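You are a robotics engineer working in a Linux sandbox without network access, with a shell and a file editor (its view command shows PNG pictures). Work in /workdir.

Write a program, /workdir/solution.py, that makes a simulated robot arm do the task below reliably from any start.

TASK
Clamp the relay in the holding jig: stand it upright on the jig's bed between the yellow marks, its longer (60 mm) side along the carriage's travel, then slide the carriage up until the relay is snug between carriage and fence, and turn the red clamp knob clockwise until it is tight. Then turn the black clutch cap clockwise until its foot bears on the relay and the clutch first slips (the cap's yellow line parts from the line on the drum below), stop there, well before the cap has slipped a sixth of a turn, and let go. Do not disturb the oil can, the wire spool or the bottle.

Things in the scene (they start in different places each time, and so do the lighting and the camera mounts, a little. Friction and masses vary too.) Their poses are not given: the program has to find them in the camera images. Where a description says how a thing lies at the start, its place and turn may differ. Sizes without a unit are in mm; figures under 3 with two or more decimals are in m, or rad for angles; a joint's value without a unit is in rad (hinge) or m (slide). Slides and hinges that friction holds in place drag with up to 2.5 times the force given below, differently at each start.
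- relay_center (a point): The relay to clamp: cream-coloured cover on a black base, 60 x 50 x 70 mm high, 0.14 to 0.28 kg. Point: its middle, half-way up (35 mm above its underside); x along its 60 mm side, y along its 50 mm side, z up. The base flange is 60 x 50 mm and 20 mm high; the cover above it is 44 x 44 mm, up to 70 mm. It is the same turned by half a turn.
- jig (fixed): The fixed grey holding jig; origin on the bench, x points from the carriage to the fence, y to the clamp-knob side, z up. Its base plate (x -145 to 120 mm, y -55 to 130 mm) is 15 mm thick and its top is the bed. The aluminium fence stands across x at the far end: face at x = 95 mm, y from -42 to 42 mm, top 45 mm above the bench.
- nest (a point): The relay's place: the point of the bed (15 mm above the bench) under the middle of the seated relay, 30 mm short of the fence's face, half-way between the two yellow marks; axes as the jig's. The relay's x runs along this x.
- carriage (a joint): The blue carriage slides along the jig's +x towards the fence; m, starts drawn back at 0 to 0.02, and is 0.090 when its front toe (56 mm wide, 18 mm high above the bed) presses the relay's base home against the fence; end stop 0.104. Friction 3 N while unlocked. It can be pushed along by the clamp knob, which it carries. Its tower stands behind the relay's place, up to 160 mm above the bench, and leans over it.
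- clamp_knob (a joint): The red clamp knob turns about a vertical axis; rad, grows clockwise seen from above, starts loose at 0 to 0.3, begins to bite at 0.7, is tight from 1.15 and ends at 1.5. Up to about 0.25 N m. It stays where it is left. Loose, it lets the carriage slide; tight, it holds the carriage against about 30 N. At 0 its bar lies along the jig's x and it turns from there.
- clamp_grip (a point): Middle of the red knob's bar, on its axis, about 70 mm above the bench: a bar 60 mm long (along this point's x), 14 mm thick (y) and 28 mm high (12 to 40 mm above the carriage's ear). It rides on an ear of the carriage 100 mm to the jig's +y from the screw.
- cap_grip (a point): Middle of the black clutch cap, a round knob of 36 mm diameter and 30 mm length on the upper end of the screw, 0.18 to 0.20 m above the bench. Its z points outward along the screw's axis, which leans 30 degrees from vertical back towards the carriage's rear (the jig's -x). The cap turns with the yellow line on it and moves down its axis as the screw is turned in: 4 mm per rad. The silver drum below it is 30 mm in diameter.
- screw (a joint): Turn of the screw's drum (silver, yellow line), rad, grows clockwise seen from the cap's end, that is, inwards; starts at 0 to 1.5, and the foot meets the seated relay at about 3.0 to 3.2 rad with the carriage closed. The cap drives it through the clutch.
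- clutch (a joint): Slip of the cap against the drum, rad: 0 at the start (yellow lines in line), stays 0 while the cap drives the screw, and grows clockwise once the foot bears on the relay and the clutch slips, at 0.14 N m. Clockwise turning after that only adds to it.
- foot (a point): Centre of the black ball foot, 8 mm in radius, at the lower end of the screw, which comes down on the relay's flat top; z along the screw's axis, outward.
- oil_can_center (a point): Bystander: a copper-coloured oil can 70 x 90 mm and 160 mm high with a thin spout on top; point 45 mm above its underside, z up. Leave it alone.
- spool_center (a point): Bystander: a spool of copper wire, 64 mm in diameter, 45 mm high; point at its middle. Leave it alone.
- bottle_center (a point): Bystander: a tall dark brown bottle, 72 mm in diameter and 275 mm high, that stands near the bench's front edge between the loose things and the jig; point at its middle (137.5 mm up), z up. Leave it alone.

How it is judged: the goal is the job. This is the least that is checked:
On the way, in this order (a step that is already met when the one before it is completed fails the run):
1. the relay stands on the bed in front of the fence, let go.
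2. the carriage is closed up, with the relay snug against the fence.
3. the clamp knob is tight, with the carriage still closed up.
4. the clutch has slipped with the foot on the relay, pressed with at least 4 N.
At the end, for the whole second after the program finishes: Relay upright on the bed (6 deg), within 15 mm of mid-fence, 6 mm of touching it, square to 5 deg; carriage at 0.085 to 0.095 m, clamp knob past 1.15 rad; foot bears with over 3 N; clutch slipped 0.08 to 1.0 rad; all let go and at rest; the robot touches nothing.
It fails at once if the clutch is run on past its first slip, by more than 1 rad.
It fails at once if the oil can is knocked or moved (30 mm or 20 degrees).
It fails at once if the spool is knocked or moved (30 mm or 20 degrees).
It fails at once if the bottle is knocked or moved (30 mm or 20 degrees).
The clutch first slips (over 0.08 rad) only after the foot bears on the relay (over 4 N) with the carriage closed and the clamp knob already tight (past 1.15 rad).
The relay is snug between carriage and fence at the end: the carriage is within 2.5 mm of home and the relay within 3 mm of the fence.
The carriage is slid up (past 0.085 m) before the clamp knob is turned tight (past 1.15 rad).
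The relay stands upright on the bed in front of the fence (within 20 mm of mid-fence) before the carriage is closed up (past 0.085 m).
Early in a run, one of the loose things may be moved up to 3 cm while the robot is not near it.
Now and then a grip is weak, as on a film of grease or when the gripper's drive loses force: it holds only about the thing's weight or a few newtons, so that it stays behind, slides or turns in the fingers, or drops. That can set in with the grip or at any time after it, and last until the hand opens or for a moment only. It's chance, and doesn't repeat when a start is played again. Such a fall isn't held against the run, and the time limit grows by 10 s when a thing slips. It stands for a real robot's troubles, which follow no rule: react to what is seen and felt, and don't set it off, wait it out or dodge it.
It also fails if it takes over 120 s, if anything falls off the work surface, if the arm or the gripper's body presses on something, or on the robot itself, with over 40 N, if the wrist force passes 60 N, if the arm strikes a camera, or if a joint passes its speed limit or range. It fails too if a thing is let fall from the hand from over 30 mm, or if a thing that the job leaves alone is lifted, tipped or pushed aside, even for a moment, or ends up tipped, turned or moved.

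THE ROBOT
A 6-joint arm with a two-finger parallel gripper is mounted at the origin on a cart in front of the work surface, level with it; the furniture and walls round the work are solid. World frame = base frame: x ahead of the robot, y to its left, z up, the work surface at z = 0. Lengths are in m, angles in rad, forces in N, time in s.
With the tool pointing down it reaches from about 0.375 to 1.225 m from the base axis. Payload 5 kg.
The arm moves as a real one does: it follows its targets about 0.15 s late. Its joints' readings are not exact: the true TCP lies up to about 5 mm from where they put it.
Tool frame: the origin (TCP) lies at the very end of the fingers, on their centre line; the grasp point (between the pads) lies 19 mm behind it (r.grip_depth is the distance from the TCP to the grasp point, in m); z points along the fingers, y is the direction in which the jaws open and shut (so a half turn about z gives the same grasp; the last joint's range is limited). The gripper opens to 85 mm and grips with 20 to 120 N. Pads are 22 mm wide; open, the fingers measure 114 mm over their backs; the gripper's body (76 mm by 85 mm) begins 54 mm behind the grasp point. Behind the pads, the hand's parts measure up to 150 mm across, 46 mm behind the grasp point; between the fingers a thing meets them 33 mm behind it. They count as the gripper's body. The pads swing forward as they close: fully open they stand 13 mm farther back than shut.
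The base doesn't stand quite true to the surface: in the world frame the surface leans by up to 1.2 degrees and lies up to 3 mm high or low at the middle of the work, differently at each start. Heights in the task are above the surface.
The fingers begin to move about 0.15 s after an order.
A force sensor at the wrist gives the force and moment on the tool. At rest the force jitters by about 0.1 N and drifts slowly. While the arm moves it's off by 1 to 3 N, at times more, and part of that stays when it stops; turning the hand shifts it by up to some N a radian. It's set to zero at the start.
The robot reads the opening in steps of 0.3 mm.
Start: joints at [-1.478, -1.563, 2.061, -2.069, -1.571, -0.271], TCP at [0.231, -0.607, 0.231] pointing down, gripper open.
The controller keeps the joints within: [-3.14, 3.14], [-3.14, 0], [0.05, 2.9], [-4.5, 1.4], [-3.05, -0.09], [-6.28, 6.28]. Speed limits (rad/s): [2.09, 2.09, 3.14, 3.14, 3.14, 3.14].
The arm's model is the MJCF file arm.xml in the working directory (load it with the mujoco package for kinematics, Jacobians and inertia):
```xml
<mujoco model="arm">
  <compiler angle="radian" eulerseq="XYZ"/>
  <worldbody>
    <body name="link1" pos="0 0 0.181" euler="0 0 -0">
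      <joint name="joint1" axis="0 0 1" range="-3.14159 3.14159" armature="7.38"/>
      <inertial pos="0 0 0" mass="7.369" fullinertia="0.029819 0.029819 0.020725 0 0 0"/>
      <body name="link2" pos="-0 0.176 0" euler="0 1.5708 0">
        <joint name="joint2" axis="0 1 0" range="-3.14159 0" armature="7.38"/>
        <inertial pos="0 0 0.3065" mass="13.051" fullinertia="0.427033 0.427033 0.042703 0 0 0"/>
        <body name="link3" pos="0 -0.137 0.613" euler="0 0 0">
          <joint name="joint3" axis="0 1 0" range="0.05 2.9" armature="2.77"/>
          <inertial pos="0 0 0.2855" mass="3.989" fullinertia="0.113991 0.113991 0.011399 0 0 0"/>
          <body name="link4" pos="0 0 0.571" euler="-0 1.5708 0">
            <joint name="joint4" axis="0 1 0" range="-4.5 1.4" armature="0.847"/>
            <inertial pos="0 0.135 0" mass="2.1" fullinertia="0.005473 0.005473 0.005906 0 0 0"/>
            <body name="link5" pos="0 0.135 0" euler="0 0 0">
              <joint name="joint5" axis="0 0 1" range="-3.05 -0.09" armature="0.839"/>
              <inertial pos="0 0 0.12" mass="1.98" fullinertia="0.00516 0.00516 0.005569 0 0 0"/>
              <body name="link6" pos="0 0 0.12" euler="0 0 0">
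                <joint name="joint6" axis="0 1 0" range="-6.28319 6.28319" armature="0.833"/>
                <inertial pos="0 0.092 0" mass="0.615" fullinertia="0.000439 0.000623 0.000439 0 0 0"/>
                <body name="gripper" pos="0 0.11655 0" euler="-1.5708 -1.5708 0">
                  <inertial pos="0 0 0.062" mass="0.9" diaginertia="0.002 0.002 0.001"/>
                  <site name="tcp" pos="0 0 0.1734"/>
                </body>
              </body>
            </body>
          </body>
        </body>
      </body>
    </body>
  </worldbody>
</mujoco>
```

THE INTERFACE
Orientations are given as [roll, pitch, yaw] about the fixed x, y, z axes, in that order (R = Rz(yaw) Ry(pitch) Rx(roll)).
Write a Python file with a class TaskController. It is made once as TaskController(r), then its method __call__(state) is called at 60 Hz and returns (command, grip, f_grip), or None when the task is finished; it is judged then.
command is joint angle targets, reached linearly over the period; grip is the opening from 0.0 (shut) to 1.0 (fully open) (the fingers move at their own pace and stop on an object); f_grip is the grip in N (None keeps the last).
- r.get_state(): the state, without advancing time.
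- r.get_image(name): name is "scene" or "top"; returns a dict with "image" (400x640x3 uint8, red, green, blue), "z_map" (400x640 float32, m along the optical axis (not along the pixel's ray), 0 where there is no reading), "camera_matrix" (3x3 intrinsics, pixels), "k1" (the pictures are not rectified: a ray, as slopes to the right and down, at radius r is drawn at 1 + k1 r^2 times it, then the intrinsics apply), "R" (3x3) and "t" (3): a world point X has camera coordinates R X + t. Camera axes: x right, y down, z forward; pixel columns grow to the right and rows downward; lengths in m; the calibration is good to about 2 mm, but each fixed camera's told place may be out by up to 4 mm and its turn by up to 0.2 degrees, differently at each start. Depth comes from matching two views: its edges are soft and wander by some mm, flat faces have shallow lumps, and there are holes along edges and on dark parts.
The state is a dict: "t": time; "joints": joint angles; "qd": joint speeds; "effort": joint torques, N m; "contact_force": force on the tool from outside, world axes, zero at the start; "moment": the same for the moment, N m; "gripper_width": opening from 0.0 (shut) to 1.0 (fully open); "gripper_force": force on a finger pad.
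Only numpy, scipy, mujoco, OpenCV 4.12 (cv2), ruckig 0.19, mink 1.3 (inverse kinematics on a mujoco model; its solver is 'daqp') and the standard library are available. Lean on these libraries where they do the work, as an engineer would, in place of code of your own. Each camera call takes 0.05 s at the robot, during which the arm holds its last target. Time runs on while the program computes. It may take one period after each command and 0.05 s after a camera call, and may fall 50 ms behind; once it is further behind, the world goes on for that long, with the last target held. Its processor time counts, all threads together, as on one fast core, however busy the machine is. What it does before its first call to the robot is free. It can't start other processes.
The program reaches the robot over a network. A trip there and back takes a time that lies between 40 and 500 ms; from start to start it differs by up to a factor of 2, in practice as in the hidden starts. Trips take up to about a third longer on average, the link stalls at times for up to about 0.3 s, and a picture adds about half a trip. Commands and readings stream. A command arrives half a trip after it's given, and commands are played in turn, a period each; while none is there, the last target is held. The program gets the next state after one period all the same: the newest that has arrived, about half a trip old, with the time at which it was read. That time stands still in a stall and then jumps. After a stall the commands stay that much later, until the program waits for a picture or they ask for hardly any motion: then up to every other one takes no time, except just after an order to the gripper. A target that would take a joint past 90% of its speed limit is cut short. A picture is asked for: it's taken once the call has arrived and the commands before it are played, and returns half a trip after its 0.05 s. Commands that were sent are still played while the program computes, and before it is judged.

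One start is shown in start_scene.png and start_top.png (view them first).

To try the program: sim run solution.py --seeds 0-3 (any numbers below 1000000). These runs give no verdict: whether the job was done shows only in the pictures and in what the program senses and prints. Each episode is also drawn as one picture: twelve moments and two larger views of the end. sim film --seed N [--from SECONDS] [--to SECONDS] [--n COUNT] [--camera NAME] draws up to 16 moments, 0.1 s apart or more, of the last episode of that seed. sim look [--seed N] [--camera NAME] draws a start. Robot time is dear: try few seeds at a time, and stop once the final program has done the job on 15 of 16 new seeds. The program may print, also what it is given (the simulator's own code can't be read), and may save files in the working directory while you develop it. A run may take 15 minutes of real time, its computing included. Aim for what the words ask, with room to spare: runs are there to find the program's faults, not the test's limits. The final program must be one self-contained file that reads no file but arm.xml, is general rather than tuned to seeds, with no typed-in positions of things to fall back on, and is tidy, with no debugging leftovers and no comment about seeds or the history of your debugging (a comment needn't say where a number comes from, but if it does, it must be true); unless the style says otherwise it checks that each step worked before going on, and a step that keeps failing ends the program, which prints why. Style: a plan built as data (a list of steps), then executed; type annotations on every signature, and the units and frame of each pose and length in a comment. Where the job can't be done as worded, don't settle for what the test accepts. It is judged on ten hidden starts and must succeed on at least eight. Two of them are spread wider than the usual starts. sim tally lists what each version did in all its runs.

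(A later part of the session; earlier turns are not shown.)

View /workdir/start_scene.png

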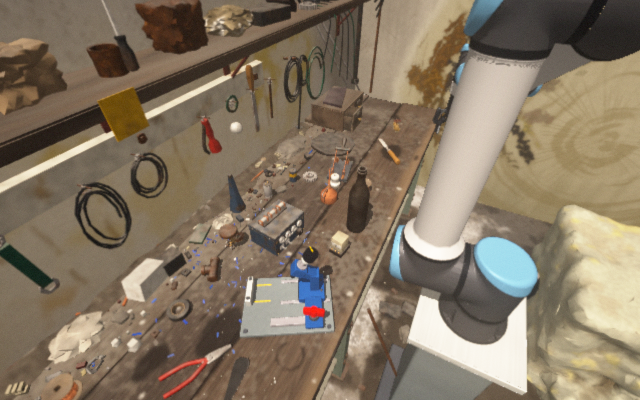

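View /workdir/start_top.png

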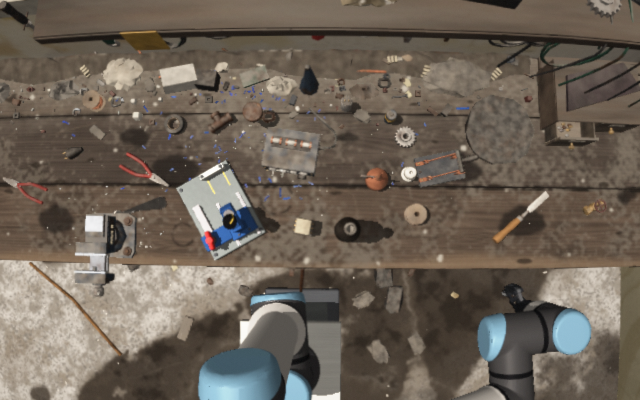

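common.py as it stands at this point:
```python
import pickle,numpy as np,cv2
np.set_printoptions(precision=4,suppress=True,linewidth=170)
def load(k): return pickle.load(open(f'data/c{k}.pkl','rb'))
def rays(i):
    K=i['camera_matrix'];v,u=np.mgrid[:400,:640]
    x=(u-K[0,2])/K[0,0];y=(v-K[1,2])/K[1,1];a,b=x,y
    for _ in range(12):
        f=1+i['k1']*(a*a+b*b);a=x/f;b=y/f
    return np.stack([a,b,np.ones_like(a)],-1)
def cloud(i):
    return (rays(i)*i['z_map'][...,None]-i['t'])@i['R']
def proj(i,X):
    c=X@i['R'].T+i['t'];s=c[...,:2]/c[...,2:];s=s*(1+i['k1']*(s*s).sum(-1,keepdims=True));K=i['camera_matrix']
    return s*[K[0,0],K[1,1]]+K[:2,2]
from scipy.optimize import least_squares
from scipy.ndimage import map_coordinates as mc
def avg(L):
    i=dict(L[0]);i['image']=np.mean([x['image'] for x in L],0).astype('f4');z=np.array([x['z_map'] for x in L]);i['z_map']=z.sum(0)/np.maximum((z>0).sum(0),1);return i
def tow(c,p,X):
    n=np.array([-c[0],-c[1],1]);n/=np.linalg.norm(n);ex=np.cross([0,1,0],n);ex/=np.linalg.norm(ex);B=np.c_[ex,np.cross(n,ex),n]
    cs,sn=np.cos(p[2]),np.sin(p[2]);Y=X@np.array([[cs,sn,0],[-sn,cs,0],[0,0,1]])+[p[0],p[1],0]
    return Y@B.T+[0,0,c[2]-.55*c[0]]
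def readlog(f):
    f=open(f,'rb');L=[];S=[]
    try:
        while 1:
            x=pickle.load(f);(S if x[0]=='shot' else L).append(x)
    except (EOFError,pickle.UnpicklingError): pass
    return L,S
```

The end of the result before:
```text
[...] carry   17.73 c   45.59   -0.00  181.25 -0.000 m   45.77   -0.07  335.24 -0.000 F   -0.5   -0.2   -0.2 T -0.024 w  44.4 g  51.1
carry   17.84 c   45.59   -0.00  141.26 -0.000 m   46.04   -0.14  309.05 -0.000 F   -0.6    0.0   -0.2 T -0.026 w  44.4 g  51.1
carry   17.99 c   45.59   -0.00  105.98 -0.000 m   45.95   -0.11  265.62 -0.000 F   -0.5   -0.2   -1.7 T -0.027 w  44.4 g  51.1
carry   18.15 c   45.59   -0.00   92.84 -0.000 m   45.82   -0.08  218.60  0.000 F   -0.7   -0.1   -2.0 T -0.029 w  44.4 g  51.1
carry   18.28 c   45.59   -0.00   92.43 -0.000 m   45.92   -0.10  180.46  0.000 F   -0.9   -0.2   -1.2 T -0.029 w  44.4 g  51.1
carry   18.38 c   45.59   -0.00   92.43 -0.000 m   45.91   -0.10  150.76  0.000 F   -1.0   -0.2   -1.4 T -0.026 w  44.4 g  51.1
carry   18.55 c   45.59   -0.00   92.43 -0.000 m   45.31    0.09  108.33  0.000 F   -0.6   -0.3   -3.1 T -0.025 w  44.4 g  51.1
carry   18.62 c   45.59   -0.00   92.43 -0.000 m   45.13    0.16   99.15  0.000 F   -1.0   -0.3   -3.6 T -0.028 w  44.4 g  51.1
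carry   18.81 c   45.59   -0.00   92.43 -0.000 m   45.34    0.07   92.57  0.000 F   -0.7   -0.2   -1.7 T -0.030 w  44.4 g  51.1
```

```bash
cd /workdir && sim film --seed 104 --from 2 --to 17 --n 16 >/dev/null; echo "#104" >> dev_c.py; sim run dev_c.py --seeds 104; sim tally | tail -1
cat > t9.py <<'E'
from common import *
from dev import *
import sys,glob,os
q0=np.array([-1.478,-1.563,2.061,-2.069,-1.571,-0.271])
for f in sys.argv[1:]:
    f_=open(f,'rb');X=[]
    try:
        while 1: X.append(pickle.load(f_))
    except Exception: pass
    S=[x for x in X if x[0]=='shot'];sh={x[1][1]:x[2] for x in S[:2]}
    if set(sh)!={'top','scene'}: continue
    class R:
        grip_depth=.0187
        def get_image(s,n): return sh[n]
    h=Hand(Kinematics(),dict(joints=q0,t=0));j=Job(R(),h);list(j.survey())
    if j.relay is None: continue
    O=j.obstacles;O=O[(np.linalg.norm(O[:,:2]-j.relay.base[:2],axis=1)>.05)|(O[:,2]>.085)];O=O[(abs(O-PLATE_MIDDLE)[:,:2]>PLATE_HALF+.01).any(1)]
    best={}
    for x in [x for x in X if x[0]!='shot'][::5]:
        h.joints=h.joints_for(x[3]);B=h.spheres(x[3],x[6]);n=len(hand_spheres(x[3],0))
        for nm,b in (('arm',B[:-n]),('hand',B[-n:])):
            c=clearance(b,O)
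            if c<best.get((x[0],nm),[.04])[0]:
                a=b[:,None,:3]-O;a[...,2]=np.maximum(a[...,2],0);i,k=np.unravel_index((np.linalg.norm(a,axis=2)-b[:,3:]).argmin(),a.shape[:2])
                best[x[0],nm]=(c,x[1],i,O[k])
    print(f,j.relay.base)
    for k,v in best.items(): print('   ',k,'gap %.0f t %.1f sphere %d'%(v[0]*1e3,v[1],v[2]),v[3])
E
python t9.py $(ls -t data/e* | head -2)
```

```text
seed 104: ran (16.27 s, 0.49 s of it while the program computed)
  peaks (forces smoothed over 0.04 s; joint_speed as a share of its limit): {'wrist_N': 10.07, 'joint_speed': 0.47}
  printed:
    data/e897180583.pkl
      1.2 s  done: survey the bench
      4.7 s  done: approach the relay
      7.4 s  done: find the relay
      7.4 s  done: have the relay upright
    grasp Grasp(height=0.055, lean=-0.2, opening=0.085) 0.018323006042457513 Relay(base=array([-0.1417, -0.2131,  0.    ]), yaw=1.367608839581163, lying=False)
    carry [[-0.141, -0.209, 0.112, 0.196, -0.04, 1.368], [0.048, 0.0, 0.112, 0.0, 0.2, 3.142], [0.048, 0.0, 0.092, 0.0, 0.2, 3.142]]
     11.8 s  done: pick the relay up
     14.6 s  done: carry the relay to the jig
seed 104 drawn, picture: /workdir/pics/film_59_104.png
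1 run
version 23, dev_c.py: 1 runs, on seeds 104; peak wrist force 10 N, highest fall 0 mm, largest shift of a thing to be left alone 0 mm
data/e897180583.pkl [-0.1171 -0.2078  0.    ]
    ('approach', 'hand') gap 40 t 4.5 sphere 3 [-0.1935 -0.1408  0.1717]
    ('find', 'hand') gap 40 t 5.2 sphere 3 [-0.1935 -0.1408  0.1717]
    ('pick', 'arm') gap 18 t 10.7 sphere 63 [-0.2006 -0.1263  0.275 ]
    ('pick', 'hand') gap 37 t 10.4 sphere 9 [-0.0321 -0.2489  0.0965]
data/e178789099.pkl [-0.3438 -0.2632  0.    ]
    ('approach', 'hand') gap 23 t 4.0 sphere 3 [-0.2617 -0.2202  0.1724]
    ('find', 'hand') gap 23 t 4.8 sphere 3 [-0.2617 -0.2202  0.1724]
    ('pick', 'hand') gap 10 t 12.5 sphere 0 [-0.2692 -0.2321  0.0422]
    ('carry', 'hand') gap 21 t 14.6 sphere 3 [-0.271  -0.2206  0.1495]
```

```bash
cd /workdir && echo "#106" >> dev_c.py; sim run dev_c.py --seeds 106-107 | grep -v done; sim tally | tail -1; python t9.py $(ls -t data/e* | head -2)
```

```bash
cd /workdir && python t9.py old/e* 2>&1 | grep -v "'survey'" | head -120
```

```text
seed 106: ran (17.72 s, 0.67 s of it while the program computed)
  peaks (forces smoothed over 0.04 s; joint_speed as a share of its limit): {'wrist_N': 8.09, 'joint_speed': 0.39}
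  printed:
    data/e830423654.pkl
    grasp Grasp(height=0.055, lean=0.0, opening=0.085) 0.02435610423144639 Relay(base=array([-0.272, -0.399,  0.   ]), yaw=-1.1910111008939273, lying=False)
    carry [[-0.272, -0.399, 0.186, 0.0, 0.0, -1.191], [-0.062, -0.238, 0.186, 0.0, 0.0, -0.596], [0.052, 0.0, 0.186, 0.0, 0.0, 0.0], [0.052, 0.0, 0.091, 0.0, 0.0, 0.0]]
seed 107: ran (18.57 s, 0.55 s of it while the program computed)
  peaks (forces smoothed over 0.04 s; joint_speed as a share of its limit): {'wrist_N': 7.5, 'joint_speed': 0.42}
  printed:
    data/e15472157.pkl
    grasp Grasp(height=0.055, lean=0.0, opening=0.085) 0.017628376998276258 Relay(base=array([-0.3638, -0.3119,  0.    ]), yaw=-0.427294512422316, lying=False)
    carry [[-0.364, -0.312, 0.186, 0.0, 0.0, -0.427], [-0.078, -0.26, 0.186, 0.0, 0.0, -0.214], [0.052, 0.0, 0.186, 0.0, 0.0, 0.0], [0.052, 0.0, 0.091, 0.0, 0.0, 0.0]]
seed 106 drawn, picture: /workdir/pics/film_61_106.png
seed 107 drawn, picture: /workdir/pics/film_61_107.png
2 run
version 24, dev_c.py: 2 runs, on seeds 106-107; peak wrist force 8 N, highest fall 0 mm, largest shift of a thing to be left alone 0 mm
data/e15472157.pkl [-0.3398 -0.3007  0.    ]
    ('pick', 'hand') gap 20 t 10.6 sphere 6 [-0.3954 -0.3787  0.0377]
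    ('carry', 'hand') gap 22 t 12.7 sphere 10 [-0.4256 -0.3565  0.16  ]
data/e830423654.pkl [-0.2896 -0.378   0.    ]
    ('pick', 'hand') gap 27 t 10.2 sphere 6 [-0.3388 -0.441   0.0364]
```

```text
old/e12458559.pkl [-0.2641 -0.3645  0.    ]
    ('find', 'hand') gap 19 t 12.6 sphere 12 [-0.361  -0.341   0.0492]
old/e149256325.pkl [-0.3148 -0.4084  0.    ]
old/e152665902.pkl [-0.104  -0.3864  0.    ]
    ('pick', 'hand') gap 37 t 5.8 sphere 3 [-0.1886 -0.3321  0.16  ]
old/e170538932.pkl [-0.3988 -0.4239  0.    ]
old/e175562052.pkl [-0.2462 -0.3093  0.    ]
    ('find', 'hand') gap 23 t 5.4 sphere 3 [-0.2525 -0.1621  0.1856]
    ('find', 'arm') gap 39 t 5.5 sphere 75 [-0.2316 -0.1676  0.275 ]
    ('pick', 'hand') gap 31 t 7.4 sphere 3 [-0.245  -0.1778  0.1886]
    ('pick', 'arm') gap 32 t 9.1 sphere 63 [-0.2376 -0.1564  0.275 ]
    ('carry', 'hand') gap 36 t 12.0 sphere 4 [-0.2193 -0.1735  0.2089]
old/e275745670.pkl [-0.1311 -0.3783  0.    ]
    ('stand', 'arm') gap 33 t 21.3 sphere 56 [-0.175 -0.104  0.275]
old/e346562016.pkl [-0.0817 -0.442   0.    ]
    ('pick', 'hand') gap 40 t 9.9 sphere 6 [-0.0501 -0.5231  0.0217]
    ('carry', 'hand') gap 35 t 13.7 sphere 4 [-0.1315 -0.1422  0.1989]
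    ('stand', 'arm') gap 20 t 27.3 sphere 56 [-0.1378 -0.1088  0.275 ]
    ('stand', 'hand') gap 39 t 27.3 sphere 9 [ 0.053  -0.1031  0.0876]
old/e355261720.pkl [-0.2702 -0.1403  0.    ]
    ('find', 'arm') gap 32 t 5.7 sphere 76 [-0.2378 -0.0444  0.275 ]
    ('find', 'hand') gap 31 t 5.8 sphere 12 [-0.2446 -0.0399  0.2195]
    ('pick', 'hand') gap 37 t 7.7 sphere 9 [-0.2533 -0.0371  0.199 ]
    ('pick', 'arm') gap 32 t 9.8 sphere 63 [-0.2378 -0.0444  0.275 ]
    ('slide', 'arm') gap 37 t 59.1 sphere 56 [-0.2272 -0.0254  0.275 ]
    ('tighten', 'arm') gap 39 t 66.3 sphere 56 [-0.2191 -0.0276  0.275 ]
old/e372206344.pkl [-0.2702 -0.1403  0.    ]
    ('pick', 'arm') gap 32 t 9.9 sphere 63 [-0.2378 -0.0444  0.275 ]
    ('slide', 'arm') gap 37 t 37.9 sphere 56 [-0.2272 -0.0254  0.275 ]
    ('tighten', 'arm') gap 39 t 42.6 sphere 56 [-0.2191 -0.0276  0.275 ]
old/e41980672.pkl [-0.2601 -0.2539  0.    ]
    ('pick', 'arm') gap 20 t 7.4 sphere 63 [-0.2502 -0.1014  0.275 ]
old/e506817861.pkl [-0.1881 -0.4059  0.    ]
    ('find', 'hand') gap 23 t 5.5 sphere 0 [-0.292  -0.3756  0.16  ]
    ('pick', 'hand') gap 28 t 9.2 sphere 6 [-0.316  -0.3996  0.16  ]
    ('carry', 'hand') gap 23 t 15.0 sphere 4 [-0.1139 -0.1434  0.208 ]
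    ('stand', 'arm') gap 19 t 26.1 sphere 56 [-0.116 -0.12   0.275]
old/e532118759.pkl [-0.2641 -0.3645  0.    ]
    ('slide', 'arm') gap 27 t 55.2 sphere 56 [-0.2254 -0.0405  0.275 ]
old/e611611606.pkl [-0.0385 -0.4591  0.    ]
    ('stand', 'arm') gap 19 t 23.5 sphere 56 [-0.124  -0.1241  0.275 ]
    ('pick', 'arm') gap 21 t 33.2 sphere 56 [-0.124  -0.1241  0.275 ]
old/e668729002.pkl [-0.0817 -0.442   0.    ]
    ('pick', 'hand') gap 40 t 9.8 sphere 6 [-0.0501 -0.5231  0.0217]
    ('carry', 'hand') gap 38 t 27.1 sphere 4 [-0.1315 -0.1342  0.2162]
    ('stand', 'arm') gap 20 t 37.1 sphere 56 [-0.1378 -0.1088  0.275 ]
    ('stand', 'hand') gap 40 t 38.9 sphere 9 [ 0.053  -0.1031  0.0876]
old/e67358171.pkl [-0.2739 -0.3733  0.    ]
    ('pick', 'hand') gap 26 t 6.4 sphere 3 [-0.1739 -0.3517  0.16  ]
    ('carry', 'hand') gap 35 t 8.5 sphere 4 [-0.1739 -0.3517  0.16  ]
    ('pick', 'arm') gap 36 t 33.5 sphere 56 [-0.1781 -0.1401  0.275 ]
old/e675243939.pkl [-0.3171 -0.3041  0.    ]
    ('pick', 'arm') gap 16 t 10.2 sphere 63 [-0.3032 -0.1564  0.275 ]
old/e680788843.pkl [-0.2156 -0.227   0.    ]
    ('pick', 'arm') gap 17 t 10.4 sphere 63 [-0.1989 -0.1233  0.275 ]
    ('carry', 'hand') gap 21 t 13.3 sphere 4 [-0.17   -0.1252  0.1963]
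    ('stand', 'arm') gap 33 t 23.6 sphere 56 [-0.1694 -0.11    0.275 ]
old/e691239501.pkl [-0.4351 -0.3455  0.    ]
old/e81401269.pkl [-0.1952 -0.3059  0.    ]
    ('find', 'arm') gap 26 t 17.4 sphere 69 [ 0.0515 -0.5399  0.6015]
    ('find', 'hand') gap 30 t 17.0 sphere 3 [-0.0608 -0.2694  0.0778]
    ('have', 'arm') gap 23 t 24.8 sphere 69 [ 0.0515 -0.5399  0.6015]
    ('have', 'hand') gap 27 t 25.6 sphere 3 [-0.0684 -0.2688  0.0455]
    ('pick', 'hand') gap 30 t 41.8 sphere 3 [-0.1763 -0.1882  0.1803]
    ('pick', 'arm') gap 20 t 43.6 sphere 63 [-0.1817 -0.1607  0.275 ]
old/e937820087.pkl [-0.2957 -0.4476  0.    ]
    ('carry', 'hand') gap 22 t 14.6 sphere 4 [-0.0915 -0.1284  0.2332]
    ('stand', 'arm') gap 16 t 28.6 sphere 56 [-0.1162 -0.1144  0.275 ]
```

```bash
cd /workdir && cat > t10.py <<'E'
from common import *
from dev import *
q0=np.array([-1.478,-1.563,2.061,-2.069,-1.571,-0.271])
L,S=readlog('data/e178789099.pkl');sh={x[1][1]:x[2] for x in S[:2]}
class R:
    grip_depth=.0187
    def get_image(s,n): return sh[n]
h=Hand(Kinematics(),dict(joints=q0,t=0));j=Job(R(),h);list(j.survey())
h.command([x for x in L if x[0]=='find'][-1][2]);sh['top']=S[2][2];v=j.look_from_above();j.relay=locate_relay(v,j.base,None);j.relay=replace(j.relay,yaw=nearest(j.relay.yaw,0));j.unmap_relay()
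T=j.tall;c0=np.median(T[T[:,2]>.23,:2],0)
g=np.array(list(product(*2*[np.linspace(-.03,.03,61)],[0])))+np.r_[c0,.17];a=np.arange(24)*np.pi/12;u=np.c_[np.cos(a),np.sin(a),0*a]
sc=(v.sample(v.rgb[...,1],g[:,None]+.044*u)-v.sample(v.rgb[...,1],g[:,None]+.031*u)).clip(0,40).mean(1);c=g[sc.argmax(),:2]
print(j.relay,c,(c-j.relay.base[:2])@rot_z(j.relay.yaw)[:2,:2])
r=np.linalg.norm(T[:,:2]-c,axis=1)
for z in np.arange(0.02,.28,.02): print(round(z,2),np.round(1e3*r[T[:,2]>z].max()),end='; ')
print()
cyl=np.array([[*(c+.036*u[i,:2]),.18] for i in range(24)]+[[*(c+.017*u[i,:2]),.275] for i in range(24)])
for turn,lean,op,off in product((0,np.pi/2),(0,.2,.35,.5,-.2,-.35),(.072,.062),(0,-.008,.008)):
    rel=Relay(j.relay.base+rot_z(j.relay.yaw+turn)@[off,0,0],j.relay.yaw+turn)
    p=Grasp(.055,lean,op).pose(rel,.0187);B=h.spheres(p,op)
    if off==0 or turn==0 and lean>.3: print(round(turn,1),lean,op,off,'%.0f %.0f'%(1e3*clearance(B,j.obstacles),1e3*clearance(B,cyl)))
E
python t10.py
```

```text
Relay(base=array([-0.3225, -0.2485,  0.    ]), yaw=-1.4037291347345187, lying=False) [ 0.1282 -0.2997] [0.1254 0.4359]
0.02 647.0; 0.04 647.0; 0.06 647.0; 0.08 647.0; 0.1 647.0; 0.12 647.0; 0.14 647.0; 0.16 647.0; 0.18 647.0; 0.2 647.0; 0.22 647.0; 0.24 647.0; 0.26 647.0; 
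0 0 0.072 0 2 100
0 0 0.062 0 2 100
0 0.2 0.072 0 11 100
0 0.2 0.062 0 12 100
0 0.35 0.072 0 12 100
0 0.35 0.072 -0.008 6 100
0 0.35 0.072 0.008 16 100
0 0.35 0.062 0 15 100
0 0.35 0.062 -0.008 8 100
0 0.35 0.062 0.008 19 100
0 0.5 0.072 0 11 100
0 0.5 0.072 -0.008 6 100
0 0.5 0.072 0.008 16 100
0 0.5 0.062 0 15 100
0 0.5 0.062 -0.008 8 100
0 0.5 0.062 0.008 19 100
0 -0.2 0.072 0 -15 100
0 -0.2 0.062 0 -15 100
0 -0.35 0.072 0 -14 100
0 -0.35 0.062 0 -14 100
1.6 0 0.072 0 11 100
1.6 0 0.062 0 11 100
1.6 0.2 0.072 0 -15 100
1.6 0.2 0.062 0 -15 100
1.6 0.35 0.072 0 -25 100
1.6 0.35 0.062 0 -25 100
1.6 0.5 0.072 0 -29 100
1.6 0.5 0.062 0 -29 100
1.6 -0.2 0.072 0 27 100
1.6 -0.2 0.062 0 27 100
1.6 -0.35 0.072 0 31 100
1.6 -0.35 0.062 0 30 100
```

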